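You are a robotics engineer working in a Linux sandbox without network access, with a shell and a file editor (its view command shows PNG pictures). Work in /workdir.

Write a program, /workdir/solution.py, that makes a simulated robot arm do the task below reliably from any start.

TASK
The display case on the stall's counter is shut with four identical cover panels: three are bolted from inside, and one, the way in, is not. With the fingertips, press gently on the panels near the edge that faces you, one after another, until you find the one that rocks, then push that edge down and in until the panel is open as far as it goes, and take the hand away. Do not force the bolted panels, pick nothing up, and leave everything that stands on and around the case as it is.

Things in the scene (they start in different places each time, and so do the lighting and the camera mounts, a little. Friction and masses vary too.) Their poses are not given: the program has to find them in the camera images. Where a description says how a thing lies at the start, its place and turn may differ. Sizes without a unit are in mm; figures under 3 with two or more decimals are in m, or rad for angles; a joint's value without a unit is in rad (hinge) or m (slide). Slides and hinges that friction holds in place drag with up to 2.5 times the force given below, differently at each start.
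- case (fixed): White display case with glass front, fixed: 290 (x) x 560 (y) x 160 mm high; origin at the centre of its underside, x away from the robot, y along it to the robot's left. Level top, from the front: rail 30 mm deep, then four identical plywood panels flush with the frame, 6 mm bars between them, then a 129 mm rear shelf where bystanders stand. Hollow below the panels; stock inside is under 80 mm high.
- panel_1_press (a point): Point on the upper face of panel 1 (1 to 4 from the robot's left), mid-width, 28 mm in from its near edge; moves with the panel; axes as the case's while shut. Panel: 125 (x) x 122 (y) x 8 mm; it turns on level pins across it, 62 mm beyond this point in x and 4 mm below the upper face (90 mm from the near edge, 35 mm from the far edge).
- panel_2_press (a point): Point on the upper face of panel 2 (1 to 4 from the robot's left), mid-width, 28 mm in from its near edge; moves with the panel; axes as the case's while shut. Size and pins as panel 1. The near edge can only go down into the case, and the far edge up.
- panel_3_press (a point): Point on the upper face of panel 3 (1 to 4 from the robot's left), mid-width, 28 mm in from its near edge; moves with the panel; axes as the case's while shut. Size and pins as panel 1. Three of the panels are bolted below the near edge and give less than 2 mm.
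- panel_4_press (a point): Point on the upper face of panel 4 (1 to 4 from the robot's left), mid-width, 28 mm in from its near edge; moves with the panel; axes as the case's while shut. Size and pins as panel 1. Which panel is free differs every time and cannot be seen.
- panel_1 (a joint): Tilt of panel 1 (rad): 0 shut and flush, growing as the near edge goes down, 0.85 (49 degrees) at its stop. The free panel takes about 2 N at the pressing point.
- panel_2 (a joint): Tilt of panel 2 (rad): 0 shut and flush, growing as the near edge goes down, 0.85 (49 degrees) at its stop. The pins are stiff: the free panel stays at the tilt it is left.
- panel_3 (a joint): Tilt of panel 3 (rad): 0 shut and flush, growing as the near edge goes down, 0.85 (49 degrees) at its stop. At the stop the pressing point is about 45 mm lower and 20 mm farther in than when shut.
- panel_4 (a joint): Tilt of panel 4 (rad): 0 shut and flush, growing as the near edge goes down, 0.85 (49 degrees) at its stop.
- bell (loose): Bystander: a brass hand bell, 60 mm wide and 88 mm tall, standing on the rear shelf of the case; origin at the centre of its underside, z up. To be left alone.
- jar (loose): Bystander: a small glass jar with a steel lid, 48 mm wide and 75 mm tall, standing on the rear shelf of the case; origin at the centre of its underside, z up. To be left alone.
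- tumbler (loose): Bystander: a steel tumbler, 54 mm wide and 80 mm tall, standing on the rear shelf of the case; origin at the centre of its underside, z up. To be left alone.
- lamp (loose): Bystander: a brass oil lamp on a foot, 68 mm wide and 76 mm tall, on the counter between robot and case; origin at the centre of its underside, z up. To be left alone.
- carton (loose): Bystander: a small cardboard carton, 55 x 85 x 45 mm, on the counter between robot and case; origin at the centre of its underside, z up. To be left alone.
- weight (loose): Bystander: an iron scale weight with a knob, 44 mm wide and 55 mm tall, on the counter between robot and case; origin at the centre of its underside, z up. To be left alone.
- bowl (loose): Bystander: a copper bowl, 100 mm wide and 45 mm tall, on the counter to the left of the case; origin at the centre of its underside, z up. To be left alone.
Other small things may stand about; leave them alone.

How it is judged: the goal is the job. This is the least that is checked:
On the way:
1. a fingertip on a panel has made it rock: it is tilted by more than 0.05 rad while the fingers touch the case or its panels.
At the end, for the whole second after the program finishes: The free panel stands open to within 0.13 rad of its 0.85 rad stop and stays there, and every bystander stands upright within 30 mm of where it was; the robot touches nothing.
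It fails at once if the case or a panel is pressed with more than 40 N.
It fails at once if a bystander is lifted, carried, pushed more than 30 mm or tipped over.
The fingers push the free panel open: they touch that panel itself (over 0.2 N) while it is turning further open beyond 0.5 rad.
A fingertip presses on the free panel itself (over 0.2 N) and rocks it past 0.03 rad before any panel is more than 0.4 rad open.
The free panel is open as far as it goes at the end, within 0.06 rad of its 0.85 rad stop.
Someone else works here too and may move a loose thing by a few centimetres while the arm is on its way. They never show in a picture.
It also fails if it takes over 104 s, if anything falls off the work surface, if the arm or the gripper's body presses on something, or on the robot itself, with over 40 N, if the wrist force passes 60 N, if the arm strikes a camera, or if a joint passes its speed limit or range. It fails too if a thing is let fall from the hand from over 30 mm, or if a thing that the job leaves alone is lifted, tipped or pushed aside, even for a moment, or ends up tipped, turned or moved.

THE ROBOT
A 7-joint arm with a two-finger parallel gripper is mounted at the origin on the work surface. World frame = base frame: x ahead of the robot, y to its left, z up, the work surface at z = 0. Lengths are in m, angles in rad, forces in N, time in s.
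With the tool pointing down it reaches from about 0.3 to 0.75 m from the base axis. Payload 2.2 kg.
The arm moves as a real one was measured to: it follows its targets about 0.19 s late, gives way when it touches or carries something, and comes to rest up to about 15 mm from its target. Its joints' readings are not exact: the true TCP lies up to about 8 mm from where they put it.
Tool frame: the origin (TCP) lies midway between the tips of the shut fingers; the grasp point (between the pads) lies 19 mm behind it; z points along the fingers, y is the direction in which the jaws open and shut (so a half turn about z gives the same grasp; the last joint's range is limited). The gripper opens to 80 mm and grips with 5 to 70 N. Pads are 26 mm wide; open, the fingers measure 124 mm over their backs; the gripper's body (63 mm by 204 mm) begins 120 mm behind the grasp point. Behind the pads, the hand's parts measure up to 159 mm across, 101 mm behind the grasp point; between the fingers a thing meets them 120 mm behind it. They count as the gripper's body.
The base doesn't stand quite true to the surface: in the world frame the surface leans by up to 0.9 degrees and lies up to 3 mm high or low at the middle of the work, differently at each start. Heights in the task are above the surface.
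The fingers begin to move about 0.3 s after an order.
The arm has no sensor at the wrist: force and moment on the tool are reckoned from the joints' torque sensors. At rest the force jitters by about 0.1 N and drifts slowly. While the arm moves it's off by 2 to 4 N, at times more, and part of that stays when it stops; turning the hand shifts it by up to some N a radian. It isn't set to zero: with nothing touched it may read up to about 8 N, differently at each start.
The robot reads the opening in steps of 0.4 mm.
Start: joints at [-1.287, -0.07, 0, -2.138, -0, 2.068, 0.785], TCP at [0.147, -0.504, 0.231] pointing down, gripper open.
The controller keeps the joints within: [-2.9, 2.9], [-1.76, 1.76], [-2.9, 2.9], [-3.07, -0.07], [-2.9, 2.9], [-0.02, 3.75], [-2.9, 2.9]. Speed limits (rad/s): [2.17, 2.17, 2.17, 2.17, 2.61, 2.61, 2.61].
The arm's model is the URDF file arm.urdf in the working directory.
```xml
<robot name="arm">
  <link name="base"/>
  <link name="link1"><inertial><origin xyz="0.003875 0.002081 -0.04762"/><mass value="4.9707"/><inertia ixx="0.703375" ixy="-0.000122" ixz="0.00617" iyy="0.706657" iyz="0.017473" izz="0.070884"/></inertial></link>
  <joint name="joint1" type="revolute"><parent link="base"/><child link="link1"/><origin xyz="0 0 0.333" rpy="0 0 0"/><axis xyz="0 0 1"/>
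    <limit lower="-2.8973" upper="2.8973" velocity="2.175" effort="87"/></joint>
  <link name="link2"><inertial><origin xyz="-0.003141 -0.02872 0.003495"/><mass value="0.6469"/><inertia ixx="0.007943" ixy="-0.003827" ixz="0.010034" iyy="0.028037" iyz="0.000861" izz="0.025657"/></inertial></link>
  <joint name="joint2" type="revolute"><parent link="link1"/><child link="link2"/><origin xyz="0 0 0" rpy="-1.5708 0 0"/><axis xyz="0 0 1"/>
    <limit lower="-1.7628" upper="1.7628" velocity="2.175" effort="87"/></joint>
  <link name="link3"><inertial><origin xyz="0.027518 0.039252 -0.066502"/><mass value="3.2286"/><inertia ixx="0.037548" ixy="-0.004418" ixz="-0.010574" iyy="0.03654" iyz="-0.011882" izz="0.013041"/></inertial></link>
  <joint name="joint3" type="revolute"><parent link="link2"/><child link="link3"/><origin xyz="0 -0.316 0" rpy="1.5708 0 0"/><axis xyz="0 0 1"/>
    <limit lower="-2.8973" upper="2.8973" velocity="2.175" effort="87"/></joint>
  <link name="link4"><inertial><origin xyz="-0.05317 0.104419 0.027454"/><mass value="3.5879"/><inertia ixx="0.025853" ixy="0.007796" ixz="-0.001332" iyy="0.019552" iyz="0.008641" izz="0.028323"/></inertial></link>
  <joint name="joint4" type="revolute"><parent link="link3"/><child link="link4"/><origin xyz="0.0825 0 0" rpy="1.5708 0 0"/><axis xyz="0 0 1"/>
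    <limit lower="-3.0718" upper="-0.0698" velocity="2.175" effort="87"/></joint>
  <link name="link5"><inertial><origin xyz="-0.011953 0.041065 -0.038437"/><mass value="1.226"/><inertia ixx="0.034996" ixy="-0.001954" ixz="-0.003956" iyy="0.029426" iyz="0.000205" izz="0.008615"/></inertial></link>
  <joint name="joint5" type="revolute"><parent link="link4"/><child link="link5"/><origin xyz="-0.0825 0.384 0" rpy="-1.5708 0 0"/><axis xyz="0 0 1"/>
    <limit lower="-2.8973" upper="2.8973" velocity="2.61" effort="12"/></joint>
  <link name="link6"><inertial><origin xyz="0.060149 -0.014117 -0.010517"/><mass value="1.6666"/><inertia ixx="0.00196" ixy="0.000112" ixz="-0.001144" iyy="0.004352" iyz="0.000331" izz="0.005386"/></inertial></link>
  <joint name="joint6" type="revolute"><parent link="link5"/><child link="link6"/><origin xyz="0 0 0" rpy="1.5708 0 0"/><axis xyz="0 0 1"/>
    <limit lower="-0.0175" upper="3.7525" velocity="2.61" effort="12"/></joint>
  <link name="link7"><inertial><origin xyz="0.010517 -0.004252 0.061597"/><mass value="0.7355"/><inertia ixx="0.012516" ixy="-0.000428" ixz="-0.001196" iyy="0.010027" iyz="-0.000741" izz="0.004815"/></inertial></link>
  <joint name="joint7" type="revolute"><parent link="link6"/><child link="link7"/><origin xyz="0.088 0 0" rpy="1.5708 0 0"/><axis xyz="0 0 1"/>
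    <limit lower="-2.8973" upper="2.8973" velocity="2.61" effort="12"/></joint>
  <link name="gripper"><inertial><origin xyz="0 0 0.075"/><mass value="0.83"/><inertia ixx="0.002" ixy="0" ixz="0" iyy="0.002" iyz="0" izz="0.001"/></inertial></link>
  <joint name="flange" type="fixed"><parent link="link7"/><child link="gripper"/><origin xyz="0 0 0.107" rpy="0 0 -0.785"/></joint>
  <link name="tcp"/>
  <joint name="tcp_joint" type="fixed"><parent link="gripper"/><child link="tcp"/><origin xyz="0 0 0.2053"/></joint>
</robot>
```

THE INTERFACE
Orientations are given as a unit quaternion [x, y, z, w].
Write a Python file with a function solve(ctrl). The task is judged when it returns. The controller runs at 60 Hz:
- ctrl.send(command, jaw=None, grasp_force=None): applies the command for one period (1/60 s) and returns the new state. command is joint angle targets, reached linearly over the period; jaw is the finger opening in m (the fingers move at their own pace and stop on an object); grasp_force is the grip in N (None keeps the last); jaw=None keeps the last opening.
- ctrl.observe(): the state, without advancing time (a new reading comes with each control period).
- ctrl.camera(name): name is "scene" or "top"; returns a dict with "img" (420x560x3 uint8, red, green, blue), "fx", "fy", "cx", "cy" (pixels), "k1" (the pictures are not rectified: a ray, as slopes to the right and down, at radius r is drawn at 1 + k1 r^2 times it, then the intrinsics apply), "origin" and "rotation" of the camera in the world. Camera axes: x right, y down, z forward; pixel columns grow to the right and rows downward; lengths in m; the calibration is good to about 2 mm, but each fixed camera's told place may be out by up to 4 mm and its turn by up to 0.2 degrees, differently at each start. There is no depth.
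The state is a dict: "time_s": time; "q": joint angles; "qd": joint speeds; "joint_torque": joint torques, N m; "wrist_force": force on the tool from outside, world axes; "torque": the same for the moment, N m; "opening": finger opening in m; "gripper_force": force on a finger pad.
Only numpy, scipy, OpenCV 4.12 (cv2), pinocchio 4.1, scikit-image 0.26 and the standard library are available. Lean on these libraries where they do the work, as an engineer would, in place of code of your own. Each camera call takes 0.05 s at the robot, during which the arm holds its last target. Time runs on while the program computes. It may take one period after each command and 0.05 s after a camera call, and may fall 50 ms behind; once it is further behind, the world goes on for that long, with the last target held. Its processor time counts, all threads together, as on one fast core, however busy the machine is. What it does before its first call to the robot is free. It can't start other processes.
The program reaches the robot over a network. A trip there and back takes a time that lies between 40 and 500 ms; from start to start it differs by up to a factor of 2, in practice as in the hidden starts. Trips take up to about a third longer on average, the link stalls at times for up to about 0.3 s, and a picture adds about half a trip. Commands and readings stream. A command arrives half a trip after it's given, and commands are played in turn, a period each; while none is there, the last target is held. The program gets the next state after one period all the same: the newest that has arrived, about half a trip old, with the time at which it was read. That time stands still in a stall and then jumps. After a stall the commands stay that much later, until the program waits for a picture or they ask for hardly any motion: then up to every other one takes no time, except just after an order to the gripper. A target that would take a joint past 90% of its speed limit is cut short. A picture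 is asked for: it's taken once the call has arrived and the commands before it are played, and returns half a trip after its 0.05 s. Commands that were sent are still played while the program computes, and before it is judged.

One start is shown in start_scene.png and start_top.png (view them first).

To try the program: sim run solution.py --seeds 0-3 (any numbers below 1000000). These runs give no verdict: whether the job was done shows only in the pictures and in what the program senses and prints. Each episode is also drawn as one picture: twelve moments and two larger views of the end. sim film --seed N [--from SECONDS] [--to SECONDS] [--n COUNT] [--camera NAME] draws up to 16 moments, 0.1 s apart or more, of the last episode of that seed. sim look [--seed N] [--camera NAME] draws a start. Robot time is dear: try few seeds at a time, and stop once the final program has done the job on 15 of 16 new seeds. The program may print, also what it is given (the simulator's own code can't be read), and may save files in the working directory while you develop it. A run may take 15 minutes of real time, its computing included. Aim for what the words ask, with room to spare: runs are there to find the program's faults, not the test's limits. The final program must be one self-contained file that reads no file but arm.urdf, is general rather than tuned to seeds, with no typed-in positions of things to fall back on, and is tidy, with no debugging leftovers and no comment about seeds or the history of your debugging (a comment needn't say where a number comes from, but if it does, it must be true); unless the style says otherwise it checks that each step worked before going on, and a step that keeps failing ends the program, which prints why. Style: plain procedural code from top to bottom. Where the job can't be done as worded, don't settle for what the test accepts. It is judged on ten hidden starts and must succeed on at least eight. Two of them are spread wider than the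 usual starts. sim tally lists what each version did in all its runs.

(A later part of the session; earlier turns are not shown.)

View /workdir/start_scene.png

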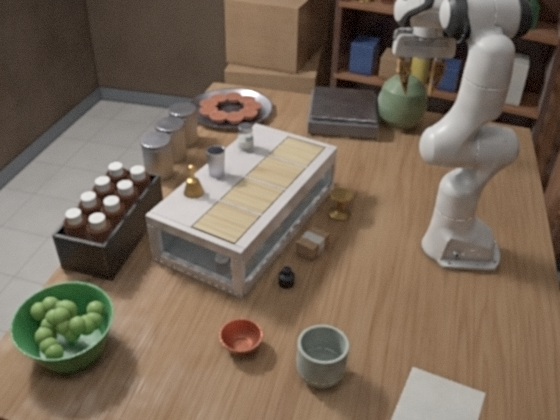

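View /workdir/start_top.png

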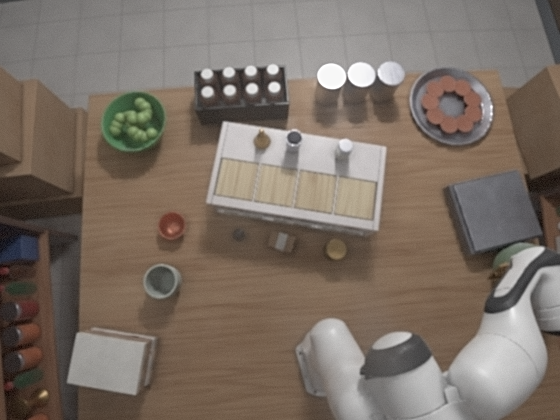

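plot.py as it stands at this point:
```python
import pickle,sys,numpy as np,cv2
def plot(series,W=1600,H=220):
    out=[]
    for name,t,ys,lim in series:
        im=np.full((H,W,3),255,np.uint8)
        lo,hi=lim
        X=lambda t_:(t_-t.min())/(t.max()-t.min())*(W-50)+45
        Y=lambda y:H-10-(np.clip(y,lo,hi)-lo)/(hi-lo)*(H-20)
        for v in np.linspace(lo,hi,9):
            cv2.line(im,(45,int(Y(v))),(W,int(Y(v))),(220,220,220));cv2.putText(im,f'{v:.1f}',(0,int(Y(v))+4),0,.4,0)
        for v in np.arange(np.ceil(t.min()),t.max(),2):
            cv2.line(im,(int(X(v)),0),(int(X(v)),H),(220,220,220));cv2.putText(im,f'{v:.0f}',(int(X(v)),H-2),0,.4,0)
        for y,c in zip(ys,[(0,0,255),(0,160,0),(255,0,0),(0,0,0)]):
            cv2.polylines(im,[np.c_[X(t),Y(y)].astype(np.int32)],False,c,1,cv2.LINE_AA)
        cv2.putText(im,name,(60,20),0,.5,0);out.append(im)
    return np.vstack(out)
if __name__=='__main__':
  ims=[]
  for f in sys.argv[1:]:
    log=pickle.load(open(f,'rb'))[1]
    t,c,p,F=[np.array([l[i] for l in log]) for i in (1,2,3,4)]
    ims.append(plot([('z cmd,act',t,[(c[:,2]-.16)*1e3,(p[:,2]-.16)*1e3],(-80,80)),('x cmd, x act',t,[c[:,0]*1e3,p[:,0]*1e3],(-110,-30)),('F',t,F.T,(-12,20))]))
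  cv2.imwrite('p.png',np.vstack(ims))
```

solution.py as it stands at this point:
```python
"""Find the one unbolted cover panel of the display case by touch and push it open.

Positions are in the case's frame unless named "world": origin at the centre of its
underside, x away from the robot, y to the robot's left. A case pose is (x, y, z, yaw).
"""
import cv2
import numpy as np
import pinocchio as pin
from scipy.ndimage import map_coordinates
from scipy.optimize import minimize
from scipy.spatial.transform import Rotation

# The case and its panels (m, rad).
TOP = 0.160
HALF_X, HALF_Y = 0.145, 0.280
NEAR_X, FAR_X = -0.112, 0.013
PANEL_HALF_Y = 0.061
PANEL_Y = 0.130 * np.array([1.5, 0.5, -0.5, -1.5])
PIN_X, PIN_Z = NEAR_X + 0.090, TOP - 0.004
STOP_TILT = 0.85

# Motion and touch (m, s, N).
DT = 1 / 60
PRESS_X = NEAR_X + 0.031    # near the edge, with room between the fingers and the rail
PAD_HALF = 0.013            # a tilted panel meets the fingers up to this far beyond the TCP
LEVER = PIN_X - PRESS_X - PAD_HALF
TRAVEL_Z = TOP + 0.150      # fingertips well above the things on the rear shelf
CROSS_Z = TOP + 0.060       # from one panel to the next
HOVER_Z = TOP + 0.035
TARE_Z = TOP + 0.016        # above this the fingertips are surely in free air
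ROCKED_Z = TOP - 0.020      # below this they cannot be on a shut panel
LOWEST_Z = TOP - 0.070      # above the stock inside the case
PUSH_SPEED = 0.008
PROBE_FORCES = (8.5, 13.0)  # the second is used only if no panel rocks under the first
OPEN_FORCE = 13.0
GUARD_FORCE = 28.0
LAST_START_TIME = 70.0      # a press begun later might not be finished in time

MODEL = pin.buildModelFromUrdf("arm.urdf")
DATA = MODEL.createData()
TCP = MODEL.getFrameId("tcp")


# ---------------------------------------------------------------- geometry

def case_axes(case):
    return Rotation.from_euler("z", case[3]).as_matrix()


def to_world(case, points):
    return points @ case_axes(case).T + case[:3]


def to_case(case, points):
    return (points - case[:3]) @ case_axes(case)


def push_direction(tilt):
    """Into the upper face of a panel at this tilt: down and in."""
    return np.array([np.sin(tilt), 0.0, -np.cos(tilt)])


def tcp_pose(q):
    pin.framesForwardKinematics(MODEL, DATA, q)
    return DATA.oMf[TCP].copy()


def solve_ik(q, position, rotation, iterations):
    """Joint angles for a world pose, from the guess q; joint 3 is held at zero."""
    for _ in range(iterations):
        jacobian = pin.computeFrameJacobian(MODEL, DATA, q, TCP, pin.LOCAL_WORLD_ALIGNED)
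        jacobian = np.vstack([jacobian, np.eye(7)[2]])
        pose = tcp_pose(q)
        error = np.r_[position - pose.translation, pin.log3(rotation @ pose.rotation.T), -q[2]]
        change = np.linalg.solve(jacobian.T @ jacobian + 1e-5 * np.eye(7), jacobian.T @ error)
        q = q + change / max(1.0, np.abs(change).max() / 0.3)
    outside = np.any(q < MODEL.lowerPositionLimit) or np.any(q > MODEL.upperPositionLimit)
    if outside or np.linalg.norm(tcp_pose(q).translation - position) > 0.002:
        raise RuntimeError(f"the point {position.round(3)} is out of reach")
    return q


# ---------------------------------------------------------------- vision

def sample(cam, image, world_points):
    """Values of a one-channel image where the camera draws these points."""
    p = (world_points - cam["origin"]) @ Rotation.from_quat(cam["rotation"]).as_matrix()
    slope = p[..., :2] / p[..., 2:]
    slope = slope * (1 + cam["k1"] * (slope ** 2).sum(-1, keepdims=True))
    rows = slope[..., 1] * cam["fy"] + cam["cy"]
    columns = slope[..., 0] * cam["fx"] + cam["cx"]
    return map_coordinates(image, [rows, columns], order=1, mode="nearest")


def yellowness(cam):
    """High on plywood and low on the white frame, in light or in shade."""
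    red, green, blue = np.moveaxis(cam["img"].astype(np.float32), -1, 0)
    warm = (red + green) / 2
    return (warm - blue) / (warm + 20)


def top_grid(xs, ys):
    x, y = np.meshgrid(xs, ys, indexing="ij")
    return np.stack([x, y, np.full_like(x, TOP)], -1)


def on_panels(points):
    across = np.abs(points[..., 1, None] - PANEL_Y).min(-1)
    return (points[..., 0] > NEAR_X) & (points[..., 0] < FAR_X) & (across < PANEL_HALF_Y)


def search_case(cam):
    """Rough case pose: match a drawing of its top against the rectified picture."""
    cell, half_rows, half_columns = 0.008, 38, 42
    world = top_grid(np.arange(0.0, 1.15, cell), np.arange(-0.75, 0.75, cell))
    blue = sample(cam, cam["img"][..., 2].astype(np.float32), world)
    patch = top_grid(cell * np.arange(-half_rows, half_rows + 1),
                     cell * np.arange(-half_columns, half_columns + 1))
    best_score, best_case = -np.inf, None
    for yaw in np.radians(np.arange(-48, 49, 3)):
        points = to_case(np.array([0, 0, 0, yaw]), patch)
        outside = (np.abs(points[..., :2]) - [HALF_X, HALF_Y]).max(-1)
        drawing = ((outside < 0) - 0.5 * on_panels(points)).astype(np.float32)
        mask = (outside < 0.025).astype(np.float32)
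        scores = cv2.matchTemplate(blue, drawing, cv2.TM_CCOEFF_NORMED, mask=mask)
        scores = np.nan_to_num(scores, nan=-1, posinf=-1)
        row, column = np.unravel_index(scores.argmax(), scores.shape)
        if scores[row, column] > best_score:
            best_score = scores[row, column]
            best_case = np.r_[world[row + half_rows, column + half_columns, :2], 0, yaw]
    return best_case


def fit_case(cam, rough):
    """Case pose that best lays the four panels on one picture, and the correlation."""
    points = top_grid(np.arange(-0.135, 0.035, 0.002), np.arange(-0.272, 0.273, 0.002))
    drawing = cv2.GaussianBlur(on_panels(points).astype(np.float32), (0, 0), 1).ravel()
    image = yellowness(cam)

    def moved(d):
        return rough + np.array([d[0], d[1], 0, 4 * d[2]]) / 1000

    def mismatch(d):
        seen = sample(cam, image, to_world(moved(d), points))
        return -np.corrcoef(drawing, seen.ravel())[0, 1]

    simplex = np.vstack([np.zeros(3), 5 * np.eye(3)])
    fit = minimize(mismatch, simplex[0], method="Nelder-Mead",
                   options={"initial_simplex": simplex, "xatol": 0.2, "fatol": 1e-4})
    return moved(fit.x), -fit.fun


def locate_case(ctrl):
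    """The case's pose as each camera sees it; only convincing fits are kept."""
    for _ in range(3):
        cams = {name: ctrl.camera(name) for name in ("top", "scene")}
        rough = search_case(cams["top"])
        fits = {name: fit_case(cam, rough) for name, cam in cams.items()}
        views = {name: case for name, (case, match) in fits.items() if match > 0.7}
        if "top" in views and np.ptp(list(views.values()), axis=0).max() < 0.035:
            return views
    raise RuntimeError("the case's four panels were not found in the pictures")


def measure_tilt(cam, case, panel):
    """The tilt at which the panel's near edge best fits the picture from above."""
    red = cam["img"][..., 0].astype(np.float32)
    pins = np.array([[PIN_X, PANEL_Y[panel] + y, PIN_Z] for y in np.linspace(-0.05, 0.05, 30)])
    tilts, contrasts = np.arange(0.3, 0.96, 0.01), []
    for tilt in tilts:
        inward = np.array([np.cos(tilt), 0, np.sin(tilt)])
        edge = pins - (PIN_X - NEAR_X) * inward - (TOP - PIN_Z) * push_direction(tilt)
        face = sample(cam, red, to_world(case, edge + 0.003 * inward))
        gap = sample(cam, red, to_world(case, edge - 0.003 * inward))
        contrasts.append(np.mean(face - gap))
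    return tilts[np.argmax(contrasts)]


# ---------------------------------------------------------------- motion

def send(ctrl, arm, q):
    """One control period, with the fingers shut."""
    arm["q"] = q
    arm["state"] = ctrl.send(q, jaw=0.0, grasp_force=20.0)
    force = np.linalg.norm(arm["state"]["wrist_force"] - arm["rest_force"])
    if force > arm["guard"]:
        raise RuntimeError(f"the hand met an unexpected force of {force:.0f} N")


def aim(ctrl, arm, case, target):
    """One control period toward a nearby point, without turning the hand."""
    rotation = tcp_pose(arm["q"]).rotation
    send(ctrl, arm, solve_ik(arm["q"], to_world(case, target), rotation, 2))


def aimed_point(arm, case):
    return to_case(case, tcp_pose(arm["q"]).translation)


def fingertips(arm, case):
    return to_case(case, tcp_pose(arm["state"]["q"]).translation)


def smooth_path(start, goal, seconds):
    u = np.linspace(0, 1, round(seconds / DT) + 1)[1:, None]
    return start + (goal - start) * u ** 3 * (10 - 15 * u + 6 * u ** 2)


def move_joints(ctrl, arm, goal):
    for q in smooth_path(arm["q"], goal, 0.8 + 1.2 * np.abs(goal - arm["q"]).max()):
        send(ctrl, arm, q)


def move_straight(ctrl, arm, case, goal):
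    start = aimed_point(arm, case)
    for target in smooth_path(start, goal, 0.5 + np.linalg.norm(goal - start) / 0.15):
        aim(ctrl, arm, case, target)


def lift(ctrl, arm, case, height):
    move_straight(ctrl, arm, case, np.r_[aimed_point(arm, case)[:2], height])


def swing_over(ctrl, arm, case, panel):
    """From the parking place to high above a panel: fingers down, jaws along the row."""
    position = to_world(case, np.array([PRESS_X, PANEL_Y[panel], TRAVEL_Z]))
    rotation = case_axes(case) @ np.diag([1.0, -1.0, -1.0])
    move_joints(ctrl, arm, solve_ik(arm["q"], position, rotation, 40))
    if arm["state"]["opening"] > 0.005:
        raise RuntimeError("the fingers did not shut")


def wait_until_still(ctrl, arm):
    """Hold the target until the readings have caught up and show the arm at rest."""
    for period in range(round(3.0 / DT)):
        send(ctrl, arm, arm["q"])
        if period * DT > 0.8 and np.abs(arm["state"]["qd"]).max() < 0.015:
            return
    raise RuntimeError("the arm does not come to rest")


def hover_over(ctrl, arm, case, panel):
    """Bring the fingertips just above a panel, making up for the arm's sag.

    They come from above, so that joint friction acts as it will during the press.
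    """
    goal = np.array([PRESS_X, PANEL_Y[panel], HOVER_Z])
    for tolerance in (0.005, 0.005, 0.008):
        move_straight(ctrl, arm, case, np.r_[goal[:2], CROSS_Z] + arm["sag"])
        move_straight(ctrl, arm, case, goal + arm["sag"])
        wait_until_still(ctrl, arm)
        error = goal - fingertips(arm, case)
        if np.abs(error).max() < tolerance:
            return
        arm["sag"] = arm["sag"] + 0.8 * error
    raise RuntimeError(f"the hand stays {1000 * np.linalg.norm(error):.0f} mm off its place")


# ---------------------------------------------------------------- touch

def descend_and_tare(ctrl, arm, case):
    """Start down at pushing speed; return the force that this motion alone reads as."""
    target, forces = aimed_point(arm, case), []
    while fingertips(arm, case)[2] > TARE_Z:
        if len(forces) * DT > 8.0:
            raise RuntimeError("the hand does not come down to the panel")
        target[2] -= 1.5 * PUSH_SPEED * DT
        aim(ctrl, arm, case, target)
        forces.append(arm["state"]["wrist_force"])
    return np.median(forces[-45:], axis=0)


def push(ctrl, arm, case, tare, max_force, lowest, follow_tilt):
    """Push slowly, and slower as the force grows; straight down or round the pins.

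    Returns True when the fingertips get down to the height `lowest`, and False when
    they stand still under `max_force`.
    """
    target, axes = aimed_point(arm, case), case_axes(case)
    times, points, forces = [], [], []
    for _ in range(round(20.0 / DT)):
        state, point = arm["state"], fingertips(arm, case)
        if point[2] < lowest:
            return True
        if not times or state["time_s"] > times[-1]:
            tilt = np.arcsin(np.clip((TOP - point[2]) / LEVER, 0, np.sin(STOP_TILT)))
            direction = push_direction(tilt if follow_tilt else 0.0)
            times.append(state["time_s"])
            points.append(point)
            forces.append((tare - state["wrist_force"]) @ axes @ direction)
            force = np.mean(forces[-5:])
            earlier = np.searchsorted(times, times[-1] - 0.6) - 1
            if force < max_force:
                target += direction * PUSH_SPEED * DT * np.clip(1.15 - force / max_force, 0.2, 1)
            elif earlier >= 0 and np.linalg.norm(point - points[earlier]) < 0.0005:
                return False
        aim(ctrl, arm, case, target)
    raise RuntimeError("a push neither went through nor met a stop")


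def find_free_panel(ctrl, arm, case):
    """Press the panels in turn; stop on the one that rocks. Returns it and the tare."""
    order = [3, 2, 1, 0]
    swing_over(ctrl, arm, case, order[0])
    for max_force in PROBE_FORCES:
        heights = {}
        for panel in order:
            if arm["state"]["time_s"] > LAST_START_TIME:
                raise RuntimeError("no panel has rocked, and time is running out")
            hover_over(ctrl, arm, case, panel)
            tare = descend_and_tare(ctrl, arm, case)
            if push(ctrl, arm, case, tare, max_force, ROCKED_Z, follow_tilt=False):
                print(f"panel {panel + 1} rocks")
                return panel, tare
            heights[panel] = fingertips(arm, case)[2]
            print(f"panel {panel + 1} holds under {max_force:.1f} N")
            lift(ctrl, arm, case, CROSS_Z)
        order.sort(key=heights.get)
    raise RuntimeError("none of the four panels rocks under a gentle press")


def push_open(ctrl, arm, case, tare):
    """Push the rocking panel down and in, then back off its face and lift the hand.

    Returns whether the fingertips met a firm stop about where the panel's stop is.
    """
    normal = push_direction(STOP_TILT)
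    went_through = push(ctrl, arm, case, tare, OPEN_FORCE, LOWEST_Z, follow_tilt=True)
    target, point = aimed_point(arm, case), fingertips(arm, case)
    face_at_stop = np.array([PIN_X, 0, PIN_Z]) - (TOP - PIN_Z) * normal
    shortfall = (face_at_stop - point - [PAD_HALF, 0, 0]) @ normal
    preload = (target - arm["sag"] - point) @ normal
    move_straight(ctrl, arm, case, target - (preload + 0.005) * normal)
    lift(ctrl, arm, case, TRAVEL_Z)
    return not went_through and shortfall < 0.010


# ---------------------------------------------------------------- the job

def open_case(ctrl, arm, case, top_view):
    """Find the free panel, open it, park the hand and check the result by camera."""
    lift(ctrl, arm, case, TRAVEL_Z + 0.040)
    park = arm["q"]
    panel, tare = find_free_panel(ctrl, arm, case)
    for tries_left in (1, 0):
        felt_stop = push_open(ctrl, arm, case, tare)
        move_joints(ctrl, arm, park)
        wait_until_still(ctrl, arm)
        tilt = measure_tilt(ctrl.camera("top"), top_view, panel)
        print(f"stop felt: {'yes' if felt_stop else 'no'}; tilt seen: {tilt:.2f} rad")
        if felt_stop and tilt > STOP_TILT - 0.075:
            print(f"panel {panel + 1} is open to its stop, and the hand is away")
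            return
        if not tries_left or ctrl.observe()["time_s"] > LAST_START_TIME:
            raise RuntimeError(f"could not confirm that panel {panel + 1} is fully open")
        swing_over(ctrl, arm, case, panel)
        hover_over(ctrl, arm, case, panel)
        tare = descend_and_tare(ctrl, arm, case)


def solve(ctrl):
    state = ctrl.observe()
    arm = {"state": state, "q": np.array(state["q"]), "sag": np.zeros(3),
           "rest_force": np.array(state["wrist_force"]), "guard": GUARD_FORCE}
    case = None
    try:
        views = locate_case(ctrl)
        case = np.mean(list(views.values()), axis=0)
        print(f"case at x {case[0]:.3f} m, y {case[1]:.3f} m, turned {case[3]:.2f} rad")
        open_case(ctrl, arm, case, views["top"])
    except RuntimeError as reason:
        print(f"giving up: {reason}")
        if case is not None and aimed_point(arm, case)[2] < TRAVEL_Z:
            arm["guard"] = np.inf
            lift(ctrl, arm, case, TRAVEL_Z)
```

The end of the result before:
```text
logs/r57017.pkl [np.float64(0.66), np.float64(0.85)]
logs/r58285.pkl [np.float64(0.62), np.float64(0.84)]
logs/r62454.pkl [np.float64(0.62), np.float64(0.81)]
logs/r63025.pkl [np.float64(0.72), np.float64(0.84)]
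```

```bash
cd /workdir; sed 's/tilt > STOP_TILT - 0.075/tilt > STOP_TILT - 0.075 and not tries_left/' solution.py | cat - wrap.txt > dev.py; sim run dev.py --seeds 7
sed 's/^PROBE_FORCES = (8.5, 13.0)/PROBE_FORCES = (4.0, 6.0)/; s/^ROCKED_Z = TOP - 0.020/ROCKED_Z = TOP - 0.069/' solution.py > dev2.py; sim run dev2.py --seeds 4;  python plot.py $(ls -t logs/r*.pkl | head -1)
```

View /workdir/p.png

```text
seed 7: ran (79.68 s, 0.68 s of it while the program computed)
  peaks (forces smoothed over 0.04 s; joint_speed as a share of its limit): {'wrist_N': 12.98, 'joint_speed': 0.5}
  printed:
    case at x 0.651 m, y 0.100 m, turned 0.03 rad
    panel 4 holds under 8.5 N
    panel 3 holds under 8.5 N
    panel 2 rocks
    stop felt: yes; tilt seen: 0.87 rad
    stop felt: yes; tilt seen: 0.87 rad
    panel 2 is open to its stop, and the hand is away
    logs/r65145.pkl {'views': {'top': array([0.65328924, 0.09949089, 0.        , 0.0353495 ]), 'scene': array([0.64961491, 0.10148662, 0.        , 0.0297911 ])}, 'panel': 1}
seed 7 drawn, picture: /workdir/pics/film_9_7.png
1 run
seed 4: ran (73.8 s, 0.55 s of it while the program computed)
  peaks (forces smoothed over 0.04 s; joint_speed as a share of its limit): {'wrist_N': 7.29, 'joint_speed': 0.4}
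  printed:
    case at x 0.625 m, y -0.021 m, turned 0.15 rad
    panel 4 holds under 4.0 N
    panel 3 holds under 4.0 N
    panel 2 holds under 4.0 N
    panel 1 holds under 4.0 N
    panel 4 holds under 6.0 N
    giving up: no panel has rocked, and time is running out
seed 4 drawn, picture: /workdir/pics/film_10_4.png
1 run
```

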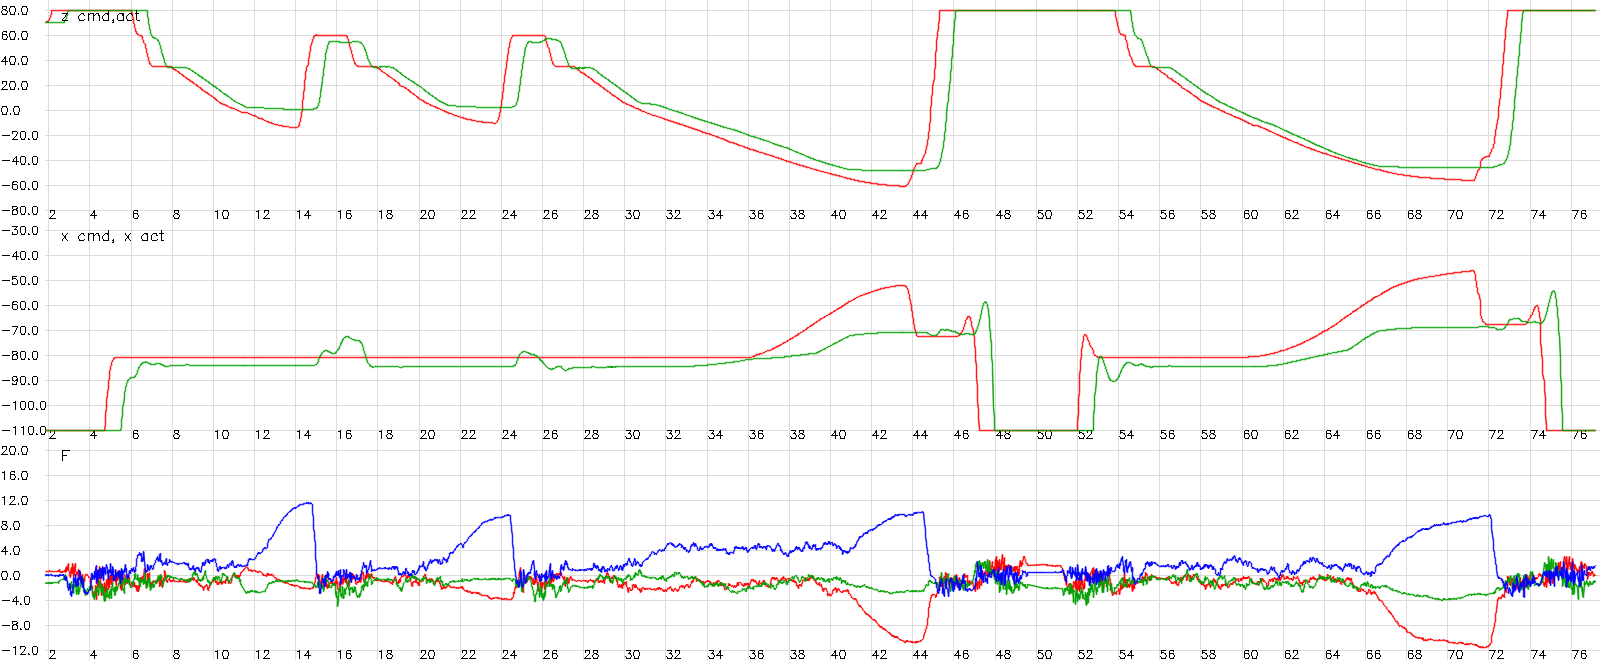

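```bash
cd /workdir; sim run solution.py --seeds 100-107
```

```text
seed 100: ran (49.63 s, 1.04 s of it while the program computed)
  peaks (forces smoothed over 0.04 s; joint_speed as a share of its limit): {'wrist_N': 12.53, 'joint_speed': 0.49}
  printed:
    case at x 0.601 m, y -0.007 m, turned -0.06 rad
    panel 4 holds under 8.5 N
    panel 3 holds under 8.5 N
    panel 2 rocks
    stop felt: yes; tilt seen: 0.84 rad
    panel 2 is open to its stop, and the hand is away
seed 101: ran (30.39 s, 0.81 s of it while the program computed)
  peaks (forces smoothed over 0.04 s; joint_speed as a share of its limit): {'wrist_N': 12.34, 'joint_speed': 0.42}
  printed:
    case at x 0.572 m, y 0.008 m, turned -0.27 rad
    panel 4 rocks
    stop felt: yes; tilt seen: 0.85 rad
    panel 4 is open to its stop, and the hand is away
seed 102: ran (52.39 s, 0.82 s of it while the program computed)
  peaks (forces smoothed over 0.04 s; joint_speed as a share of its limit): {'wrist_N': 12.8, 'joint_speed': 0.48}
  printed:
    case at x 0.677 m, y -0.007 m, turned 0.09 rad
    panel 4 holds under 8.5 N
    panel 3 holds under 8.5 N
    panel 2 rocks
    stop felt: yes; tilt seen: 0.88 rad
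    panel 2 is open to its stop, and the hand is away
seed 103: ran (62.48 s, 0.97 s of it while the program computed)
  peaks (forces smoothed over 0.04 s; joint_speed as a share of its limit): {'wrist_N': 13.26, 'joint_speed': 0.5}
  printed:
    case at x 0.600 m, y -0.049 m, turned -0.12 rad
    panel 4 holds under 8.5 N
    panel 3 holds under 8.5 N
    panel 2 holds under 8.5 N
    panel 1 rocks
    stop felt: yes; tilt seen: 0.85 rad
    panel 1 is open to its stop, and the hand is away
seed 104: ran (42.43 s, 0.62 s of it while the program computed)
  peaks (forces smoothed over 0.04 s; joint_speed as a share of its limit): {'wrist_N': 13.95, 'joint_speed': 0.46}
  printed:
    case at x 0.596 m, y 0.103 m, turned 0.27 rad
    panel 4 holds under 8.5 N
    panel 3 rocks
    stop felt: yes; tilt seen: 0.84 rad
    panel 3 is open to its stop, and the hand is away
seed 105: ran (41.63 s, 0.65 s of it while the program computed)
  peaks (forces smoothed over 0.04 s; joint_speed as a share of its limit): {'wrist_N': 13.47, 'joint_speed': 0.49}
  printed:
    case at x 0.579 m, y 0.201 m, turned 0.28 rad
    panel 4 holds under 8.5 N
    panel 3 rocks
    stop felt: yes; tilt seen: 0.83 rad
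    panel 3 is open to its stop, and the hand is away
seed 106: ran (40.93 s, 0.65 s of it while the program computed)
  peaks (forces smoothed over 0.04 s; joint_speed as a share of its limit): {'wrist_N': 12.68, 'joint_speed': 0.46}
  printed:
    case at x 0.603 m, y -0.061 m, turned -0.02 rad
    panel 4 holds under 8.5 N
    panel 3 rocks
    stop felt: yes; tilt seen: 0.86 rad
    panel 3 is open to its stop, and the hand is away
seed 107: ran (49.93 s, 1.18 s of it while the program computed)
  peaks (forces smoothed over 0.04 s; joint_speed as a share of its limit): {'wrist_N': 14.16, 'joint_speed': 0.49}
  printed:
    case at x 0.612 m, y -0.033 m, turned -0.21 rad
    panel 4 holds under 8.5 N
    panel 3 holds under 8.5 N
    panel 2 rocks
    stop felt: yes; tilt seen: 0.85 rad
    panel 2 is open to its stop, and the hand is away
seed 100 drawn, picture: /workdir/pics/film_18_100.png
seed 101 drawn, picture: /workdir/pics/film_18_101.png
seed 102 drawn, picture: /workdir/pics/film_18_102.png
seed 103 drawn, picture: /workdir/pics/film_18_103.png
seed 104 drawn, picture: /workdir/pics/film_18_104.png
seed 105 drawn, picture: /workdir/pics/film_18_105.png
seed 106 drawn, picture: /workdir/pics/film_18_106.png
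seed 107 drawn, picture: /workdir/pics/film_18_107.png
8 run
```

```bash
cd /workdir; sim run solution.py --seeds 108-115 | grep -v holds; sim tally
```

View /workdir/pics/film_18_105.png

```text
seed 108: ran (59.25 s, 0.97 s of it while the program computed)
  peaks (forces smoothed over 0.04 s; joint_speed as a share of its limit): {'wrist_N': 12.89, 'joint_speed': 0.55}
  printed:
    case at x 0.544 m, y -0.028 m, turned -0.42 rad
    panel 1 rocks
    stop felt: yes; tilt seen: 0.88 rad
    panel 1 is open to its stop, and the hand is away
seed 109: ran (58.62 s, 0.86 s of it while the program computed)
  peaks (forces smoothed over 0.04 s; joint_speed as a share of its limit): {'wrist_N': 14.92, 'joint_speed': 0.53}
  printed:
    case at x 0.539 m, y 0.130 m, turned 0.44 rad
    panel 1 rocks
    stop felt: yes; tilt seen: 0.85 rad
    panel 1 is open to its stop, and the hand is away
seed 110: ran (50.76 s, 0.97 s of it while the program computed)
  peaks (forces smoothed over 0.04 s; joint_speed as a share of its limit): {'wrist_N': 13.23, 'joint_speed': 0.51}
  printed:
    case at x 0.560 m, y 0.124 m, turned 0.27 rad
    panel 2 rocks
    stop felt: yes; tilt seen: 0.86 rad
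    panel 2 is open to its stop, and the hand is away
seed 111: ran (37.99 s, 0.93 s of it while the program computed)
  peaks (forces smoothed over 0.04 s; joint_speed as a share of its limit): {'wrist_N': 14.34, 'joint_speed': 0.44}
  printed:
    case at x 0.536 m, y -0.060 m, turned -0.23 rad
    panel 3 rocks
    stop felt: yes; tilt seen: 0.82 rad
    panel 3 is open to its stop, and the hand is away
seed 112: ran (60.84 s, 0.45 s of it while the program computed)
  peaks (forces smoothed over 0.04 s; joint_speed as a share of its limit): {'wrist_N': 13.19, 'joint_speed': 0.51}
  printed:
    case at x 0.602 m, y -0.009 m, turned -0.13 rad
    panel 1 rocks
    stop felt: yes; tilt seen: 0.85 rad
    panel 1 is open to its stop, and the hand is away
seed 113: ran (39.6 s, 0.47 s of it while the program computed)
  peaks (forces smoothed over 0.04 s; joint_speed as a share of its limit): {'wrist_N': 14.13, 'joint_speed': 0.45}
  printed:
    case at x 0.620 m, y -0.053 m, turned -0.11 rad
    panel 3 rocks
    stop felt: yes; tilt seen: 0.83 rad
    panel 3 is open to its stop, and the hand is away
seed 114: ran (39.64 s, 0.99 s of it while the program computed)
  peaks (forces smoothed over 0.04 s; joint_speed as a share of its limit): {'wrist_N': 14.18, 'joint_speed': 0.45}
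  printed:
    case at x 0.614 m, y -0.056 m, turned -0.18 rad
    panel 3 rocks
    stop felt: yes; tilt seen: 0.85 rad
    panel 3 is open to its stop, and the hand is away
seed 115: ran (48.4 s, 1.04 s of it while the program computed)
  peaks (forces smoothed over 0.04 s; joint_speed as a share of its limit): {'wrist_N': 13.01, 'joint_speed': 0.48}
  printed:
    case at x 0.530 m, y -0.065 m, turned -0.09 rad
    panel 2 rocks
    stop felt: yes; tilt seen: 0.86 rad
    panel 2 is open to its stop, and the hand is away
seed 108 drawn, picture: /workdir/pics/film_26_108.png
seed 109 drawn, picture: /workdir/pics/film_26_109.png
seed 110 drawn, picture: /workdir/pics/film_26_110.png
seed 111 drawn, picture: /workdir/pics/film_26_111.png
seed 112 drawn, picture: /workdir/pics/film_26_112.png
seed 113 drawn, picture: /workdir/pics/film_26_113.png
seed 114 drawn, picture: /workdir/pics/film_26_114.png
seed 115 drawn, picture: /workdir/pics/film_26_115.png
8 run
version 1, grab.py: 2 runs, on seeds 0-1; peak wrist force 0 N, highest fall 0 mm, largest shift of a thing to be left alone 0 mm
version 2, exp1.py: 2 runs, on seeds 0-1; peak wrist force 18 N, highest fall 0 mm, largest shift of a thing to be left alone 0 mm
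version 3, dev.py: 4 runs, on seeds 2-5; peak wrist force 14 N, highest fall 0 mm, largest shift of a thing to be left alone 0 mm
version 4, dev.py: 1 runs, on seeds 7; peak wrist force 13 N, highest fall 0 mm, largest shift of a thing to be left alone 0 mm
version 5, dev2.py: 1 runs, on seeds 4; peak wrist force 7 N, highest fall 0 mm, largest shift of a thing to be left alone 0 mm
version 6, solution.py as it stands: 16 runs, on seeds 100-115; peak wrist force 15 N, highest fall 0 mm, largest shift of a thing to be left alone 0 mm
```

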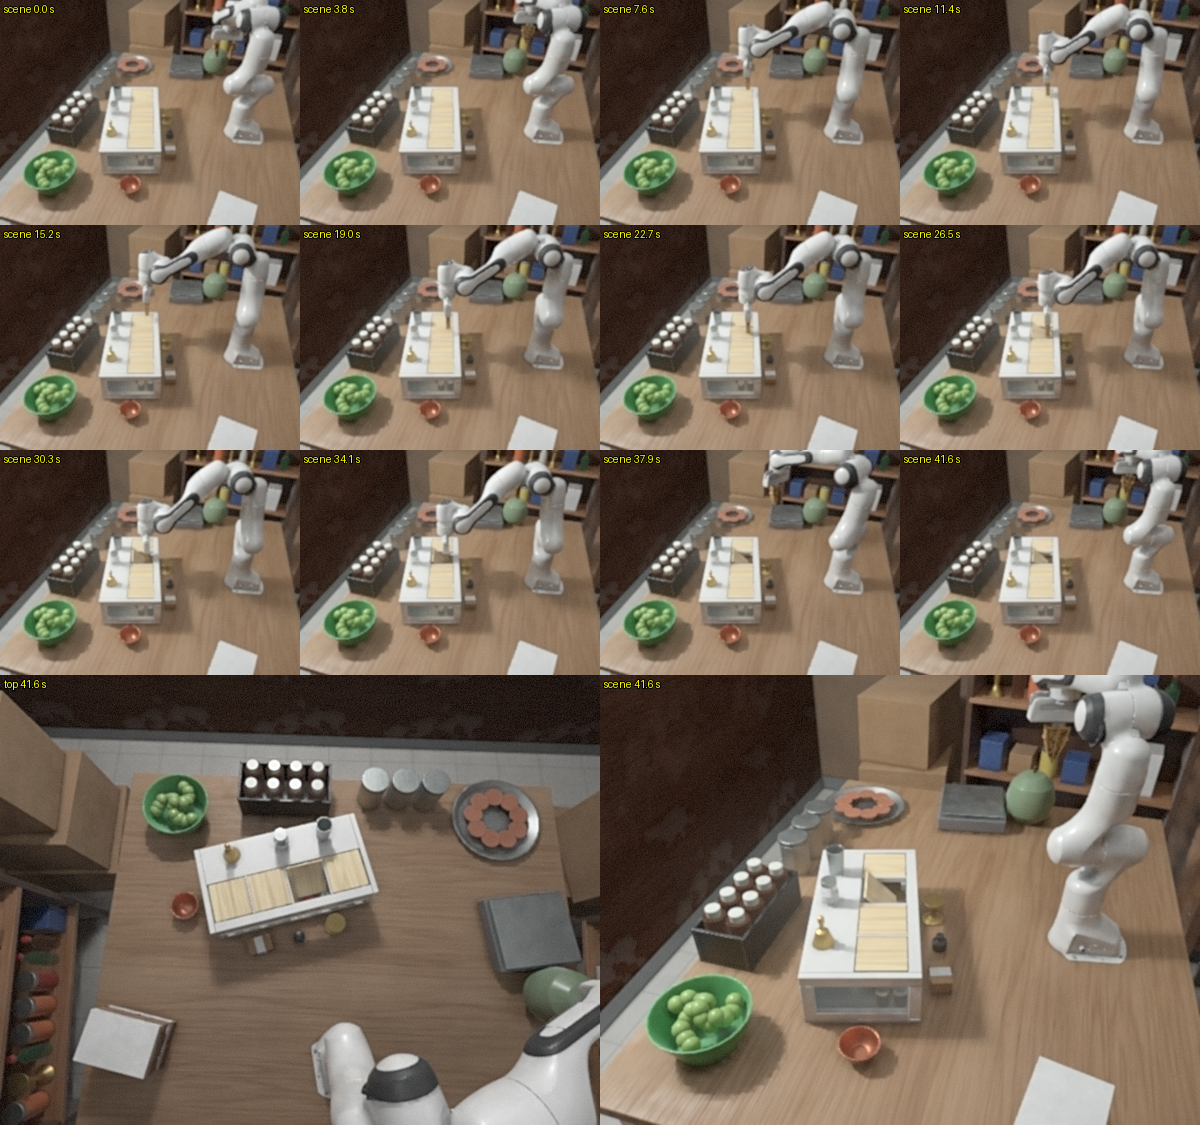

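```bash
cd /workdir; python - <<'E'
import cv2,glob,numpy as np
t=[]
for s in range(100,116):
    im=cv2.imread(glob.glob(f'pics/film_*_{s}.png')[0])[675+90:675+370,600+110:600+450]
    im=cv2.resize(im,None,fx=1.2,fy=1.2); cv2.putText(im,str(s),(5,20),0,.7,(0,255,255),2); t.append(im)
cv2.imwrite('m.png',np.vstack([np.hstack(t[i:i+4]) for i in range(0,16,4)]))
E
mkdir -p dev; mv grab.py rect.py vis.py exp1.py plot.py crop.py tilt.py t.py dev.py dev2.py wrap.txt data logs r.png p.png c.png dev/; sed -n '1,45p;150,400p' solution.py
```

View /workdir/m.png

```text
"""Find the one unbolted cover panel of the display case by touch and push it open.

Positions are in the case's frame unless named "world": origin at the centre of its
underside, x away from the robot, y to the robot's left. A case pose is (x, y, z, yaw).
"""
import cv2
import numpy as np
import pinocchio as pin
from scipy.ndimage import map_coordinates
from scipy.optimize import minimize
from scipy.spatial.transform import Rotation

# The case and its panels (m, rad).
TOP = 0.160
HALF_X, HALF_Y = 0.145, 0.280
NEAR_X, FAR_X = -0.112, 0.013
PANEL_HALF_Y = 0.061
PANEL_Y = 0.130 * np.array([1.5, 0.5, -0.5, -1.5])
PIN_X, PIN_Z = NEAR_X + 0.090, TOP - 0.004
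STOP_TILT = 0.85

# Motion and touch (m, s, N).
DT = 1 / 60
PRESS_X = NEAR_X + 0.031    # near the edge, with room between the fingers and the rail
PAD_HALF = 0.013            # a tilted panel meets the fingers up to this far beyond the TCP
LEVER = PIN_X - PRESS_X - PAD_HALF
TRAVEL_Z = TOP + 0.150      # fingertips well above the things on the rear shelf
CROSS_Z = TOP + 0.060       # from one panel to the next
HOVER_Z = TOP + 0.035
TARE_Z = TOP + 0.016        # above this the fingertips are surely in free air
ROCKED_Z = TOP - 0.020      # below this they cannot be on a shut panel
LOWEST_Z = TOP - 0.070      # above the stock inside the case
PUSH_SPEED = 0.008
PROBE_FORCES = (8.5, 13.0)  # the second is used only if no panel rocks under the first
OPEN_FORCE = 13.0
GUARD_FORCE = 28.0
LAST_START_TIME = 70.0      # a press begun later might not be finished in time

MODEL = pin.buildModelFromUrdf("arm.urdf")
DATA = MODEL.createData()
TCP = MODEL.getFrameId("tcp")


# ---------------------------------------------------------------- geometry

    return moved(fit.x), -fit.fun


def locate_case(ctrl):
    """The case's pose as each camera sees it; only convincing fits are kept."""
    for _ in range(3):
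        cams = {name: ctrl.camera(name) for name in ("top", "scene")}
        rough = search_case(cams["top"])
        fits = {name: fit_case(cam, rough) for name, cam in cams.items()}
        views = {name: case for name, (case, match) in fits.items() if match > 0.7}
        if "top" in views and np.ptp(list(views.values()), axis=0).max() < 0.035:
            return views
    raise RuntimeError("the case's four panels were not found in the pictures")


def measure_tilt(cam, case, panel):
    """The tilt at which the panel's near edge best fits the picture from above."""
    red = cam["img"][..., 0].astype(np.float32)
    pins = np.array([[PIN_X, PANEL_Y[panel] + y, PIN_Z] for y in np.linspace(-0.05, 0.05, 30)])
    tilts, contrasts = np.arange(0.3, 0.96, 0.01), []
    for tilt in tilts:
        inward = np.array([np.cos(tilt), 0, np.sin(tilt)])
        edge = pins - (PIN_X - NEAR_X) * inward - (TOP - PIN_Z) * push_direction(tilt)
        face = sample(cam, red, to_world(case, edge + 0.003 * inward))
        gap = sample(cam, red, to_world(case, edge - 0.003 * inward))
        contrasts.append(np.mean(face - gap))
    return tilts[np.argmax(contrasts)]


# ---------------------------------------------------------------- motion

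def send(ctrl, arm, q):
    """One control period, with the fingers shut."""
    arm["q"] = q
    arm["state"] = ctrl.send(q, jaw=0.0, grasp_force=20.0)
    force = np.linalg.norm(arm["state"]["wrist_force"] - arm["rest_force"])
    if force > arm["guard"]:
        raise RuntimeError(f"the hand met an unexpected force of {force:.0f} N")


def aim(ctrl, arm, case, target):
    """One control period toward a nearby point, without turning the hand."""
    rotation = tcp_pose(arm["q"]).rotation
    send(ctrl, arm, solve_ik(arm["q"], to_world(case, target), rotation, 2))


def aimed_point(arm, case):
    return to_case(case, tcp_pose(arm["q"]).translation)


def fingertips(arm, case):
    return to_case(case, tcp_pose(arm["state"]["q"]).translation)


def smooth_path(start, goal, seconds):
    u = np.linspace(0, 1, round(seconds / DT) + 1)[1:, None]
    return start + (goal - start) * u ** 3 * (10 - 15 * u + 6 * u ** 2)


def move_joints(ctrl, arm, goal):
    for q in smooth_path(arm["q"], goal, 0.8 + 1.2 * np.abs(goal - arm["q"]).max()):
        send(ctrl, arm, q)


def move_straight(ctrl, arm, case, goal):
    start = aimed_point(arm, case)
    for target in smooth_path(start, goal, 0.5 + np.linalg.norm(goal - start) / 0.15):
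        aim(ctrl, arm, case, target)


def lift(ctrl, arm, case, height):
    move_straight(ctrl, arm, case, np.r_[aimed_point(arm, case)[:2], height])


def swing_over(ctrl, arm, case, panel):
    """From the parking place to high above a panel: fingers down, jaws along the row."""
    position = to_world(case, np.array([PRESS_X, PANEL_Y[panel], TRAVEL_Z]))
    rotation = case_axes(case) @ np.diag([1.0, -1.0, -1.0])
    move_joints(ctrl, arm, solve_ik(arm["q"], position, rotation, 40))
    if arm["state"]["opening"] > 0.005:
        raise RuntimeError("the fingers did not shut")


def wait_until_still(ctrl, arm):
    """Hold the target until the readings have caught up and show the arm at rest."""
    for period in range(round(3.0 / DT)):
        send(ctrl, arm, arm["q"])
        if period * DT > 0.8 and np.abs(arm["state"]["qd"]).max() < 0.015:
            return
    raise RuntimeError("the arm does not come to rest")


def hover_over(ctrl, arm, case, panel):
    """Bring the fingertips just above a panel, making up for the arm's sag.

    They come from above, so that joint friction acts as it will during the press.
    """
    goal = np.array([PRESS_X, PANEL_Y[panel], HOVER_Z])
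    for tolerance in (0.005, 0.005, 0.008):
        move_straight(ctrl, arm, case, np.r_[goal[:2], CROSS_Z] + arm["sag"])
        move_straight(ctrl, arm, case, goal + arm["sag"])
        wait_until_still(ctrl, arm)
        error = goal - fingertips(arm, case)
        if np.abs(error).max() < tolerance:
            return
        arm["sag"] = arm["sag"] + 0.8 * error
    raise RuntimeError(f"the hand stays {1000 * np.linalg.norm(error):.0f} mm off its place")


# ---------------------------------------------------------------- touch

def descend_and_tare(ctrl, arm, case):
    """Start down at pushing speed; return the force that this motion alone reads as."""
    target, forces = aimed_point(arm, case), []
    while fingertips(arm, case)[2] > TARE_Z:
        if len(forces) * DT > 8.0:
            raise RuntimeError("the hand does not come down to the panel")
        target[2] -= 1.5 * PUSH_SPEED * DT
        aim(ctrl, arm, case, target)
        forces.append(arm["state"]["wrist_force"])
    return np.median(forces[-45:], axis=0)


def push(ctrl, arm, case, tare, max_force, lowest, follow_tilt):
    """Push slowly, and slower as the force grows; straight down or round the pins.

    Returns True when the fingertips get down to the height `lowest`, and False when
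    they stand still under `max_force`.
    """
    target, axes = aimed_point(arm, case), case_axes(case)
    times, points, forces = [], [], []
    for _ in range(round(20.0 / DT)):
        state, point = arm["state"], fingertips(arm, case)
        if point[2] < lowest:
            return True
        if not times or state["time_s"] > times[-1]:
            tilt = np.arcsin(np.clip((TOP - point[2]) / LEVER, 0, np.sin(STOP_TILT)))
            direction = push_direction(tilt if follow_tilt else 0.0)
            times.append(state["time_s"])
            points.append(point)
            forces.append((tare - state["wrist_force"]) @ axes @ direction)
            force = np.mean(forces[-5:])
            earlier = np.searchsorted(times, times[-1] - 0.6) - 1
            if force < max_force:
                target += direction * PUSH_SPEED * DT * np.clip(1.15 - force / max_force, 0.2, 1)
            elif earlier >= 0 and np.linalg.norm(point - points[earlier]) < 0.0005:
                return False
        aim(ctrl, arm, case, target)
    raise RuntimeError("a push neither went through nor met a stop")


def find_free_panel(ctrl, arm, case):
    """Press the panels in turn; stop on the one that rocks. Returns it and the tare."""
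    order = [3, 2, 1, 0]
    swing_over(ctrl, arm, case, order[0])
    for max_force in PROBE_FORCES:
        heights = {}
        for panel in order:
            if arm["state"]["time_s"] > LAST_START_TIME:
                raise RuntimeError("no panel has rocked, and time is running out")
            hover_over(ctrl, arm, case, panel)
            tare = descend_and_tare(ctrl, arm, case)
            if push(ctrl, arm, case, tare, max_force, ROCKED_Z, follow_tilt=False):
                print(f"panel {panel + 1} rocks")
                return panel, tare
            heights[panel] = fingertips(arm, case)[2]
            print(f"panel {panel + 1} holds under {max_force:.1f} N")
            lift(ctrl, arm, case, CROSS_Z)
        order.sort(key=heights.get)
    raise RuntimeError("none of the four panels rocks under a gentle press")


def push_open(ctrl, arm, case, tare):
    """Push the rocking panel down and in, then back off its face and lift the hand.

    Returns whether the fingertips met a firm stop about where the panel's stop is.
    """
    normal = push_direction(STOP_TILT)
    went_through = push(ctrl, arm, case, tare, OPEN_FORCE, LOWEST_Z, follow_tilt=True)
    target, point = aimed_point(arm, case), fingertips(arm, case)
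    face_at_stop = np.array([PIN_X, 0, PIN_Z]) - (TOP - PIN_Z) * normal
    shortfall = (face_at_stop - point - [PAD_HALF, 0, 0]) @ normal
    preload = (target - arm["sag"] - point) @ normal
    move_straight(ctrl, arm, case, target - (preload + 0.005) * normal)
    lift(ctrl, arm, case, TRAVEL_Z)
    return not went_through and shortfall < 0.010


# ---------------------------------------------------------------- the job

def open_case(ctrl, arm, case, top_view):
    """Find the free panel, open it, park the hand and check the result by camera."""
    lift(ctrl, arm, case, TRAVEL_Z + 0.040)
    park = arm["q"]
    panel, tare = find_free_panel(ctrl, arm, case)
    for tries_left in (1, 0):
        felt_stop = push_open(ctrl, arm, case, tare)
        move_joints(ctrl, arm, park)
        wait_until_still(ctrl, arm)
        tilt = measure_tilt(ctrl.camera("top"), top_view, panel)
        print(f"stop felt: {'yes' if felt_stop else 'no'}; tilt seen: {tilt:.2f} rad")
        if felt_stop and tilt > STOP_TILT - 0.075:
            print(f"panel {panel + 1} is open to its stop, and the hand is away")
            return
        if not tries_left or ctrl.observe()["time_s"] > LAST_START_TIME:
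            raise RuntimeError(f"could not confirm that panel {panel + 1} is fully open")
        swing_over(ctrl, arm, case, panel)
        hover_over(ctrl, arm, case, panel)
        tare = descend_and_tare(ctrl, arm, case)


def solve(ctrl):
    state = ctrl.observe()
    arm = {"state": state, "q": np.array(state["q"]), "sag": np.zeros(3),
           "rest_force": np.array(state["wrist_force"]), "guard": GUARD_FORCE}
    case = None
    try:
        views = locate_case(ctrl)
        case = np.mean(list(views.values()), axis=0)
        print(f"case at x {case[0]:.3f} m, y {case[1]:.3f} m, turned {case[3]:.2f} rad")
        open_case(ctrl, arm, case, views["top"])
    except RuntimeError as reason:
        print(f"giving up: {reason}")
        if case is not None and aimed_point(arm, case)[2] < TRAVEL_Z:
            arm["guard"] = np.inf
            lift(ctrl, arm, case, TRAVEL_Z)
```

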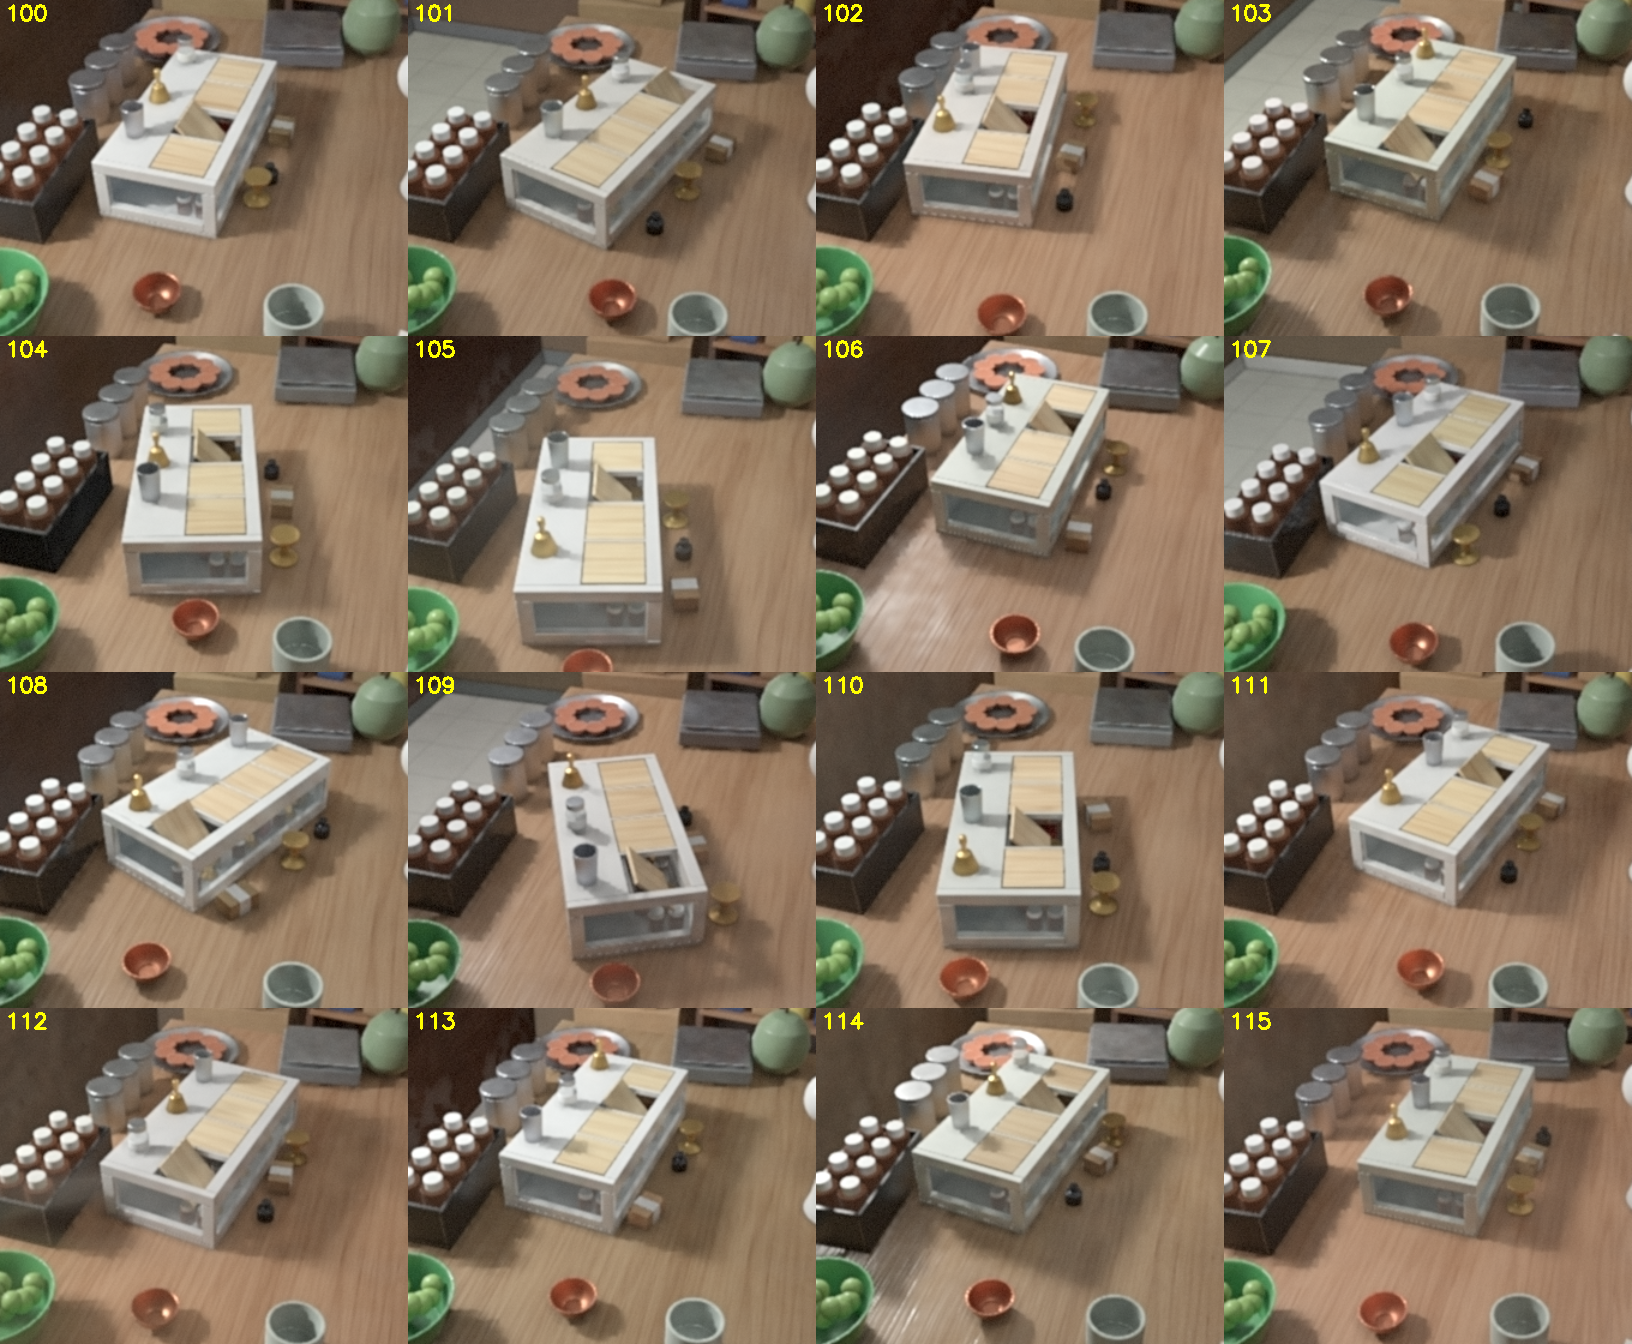

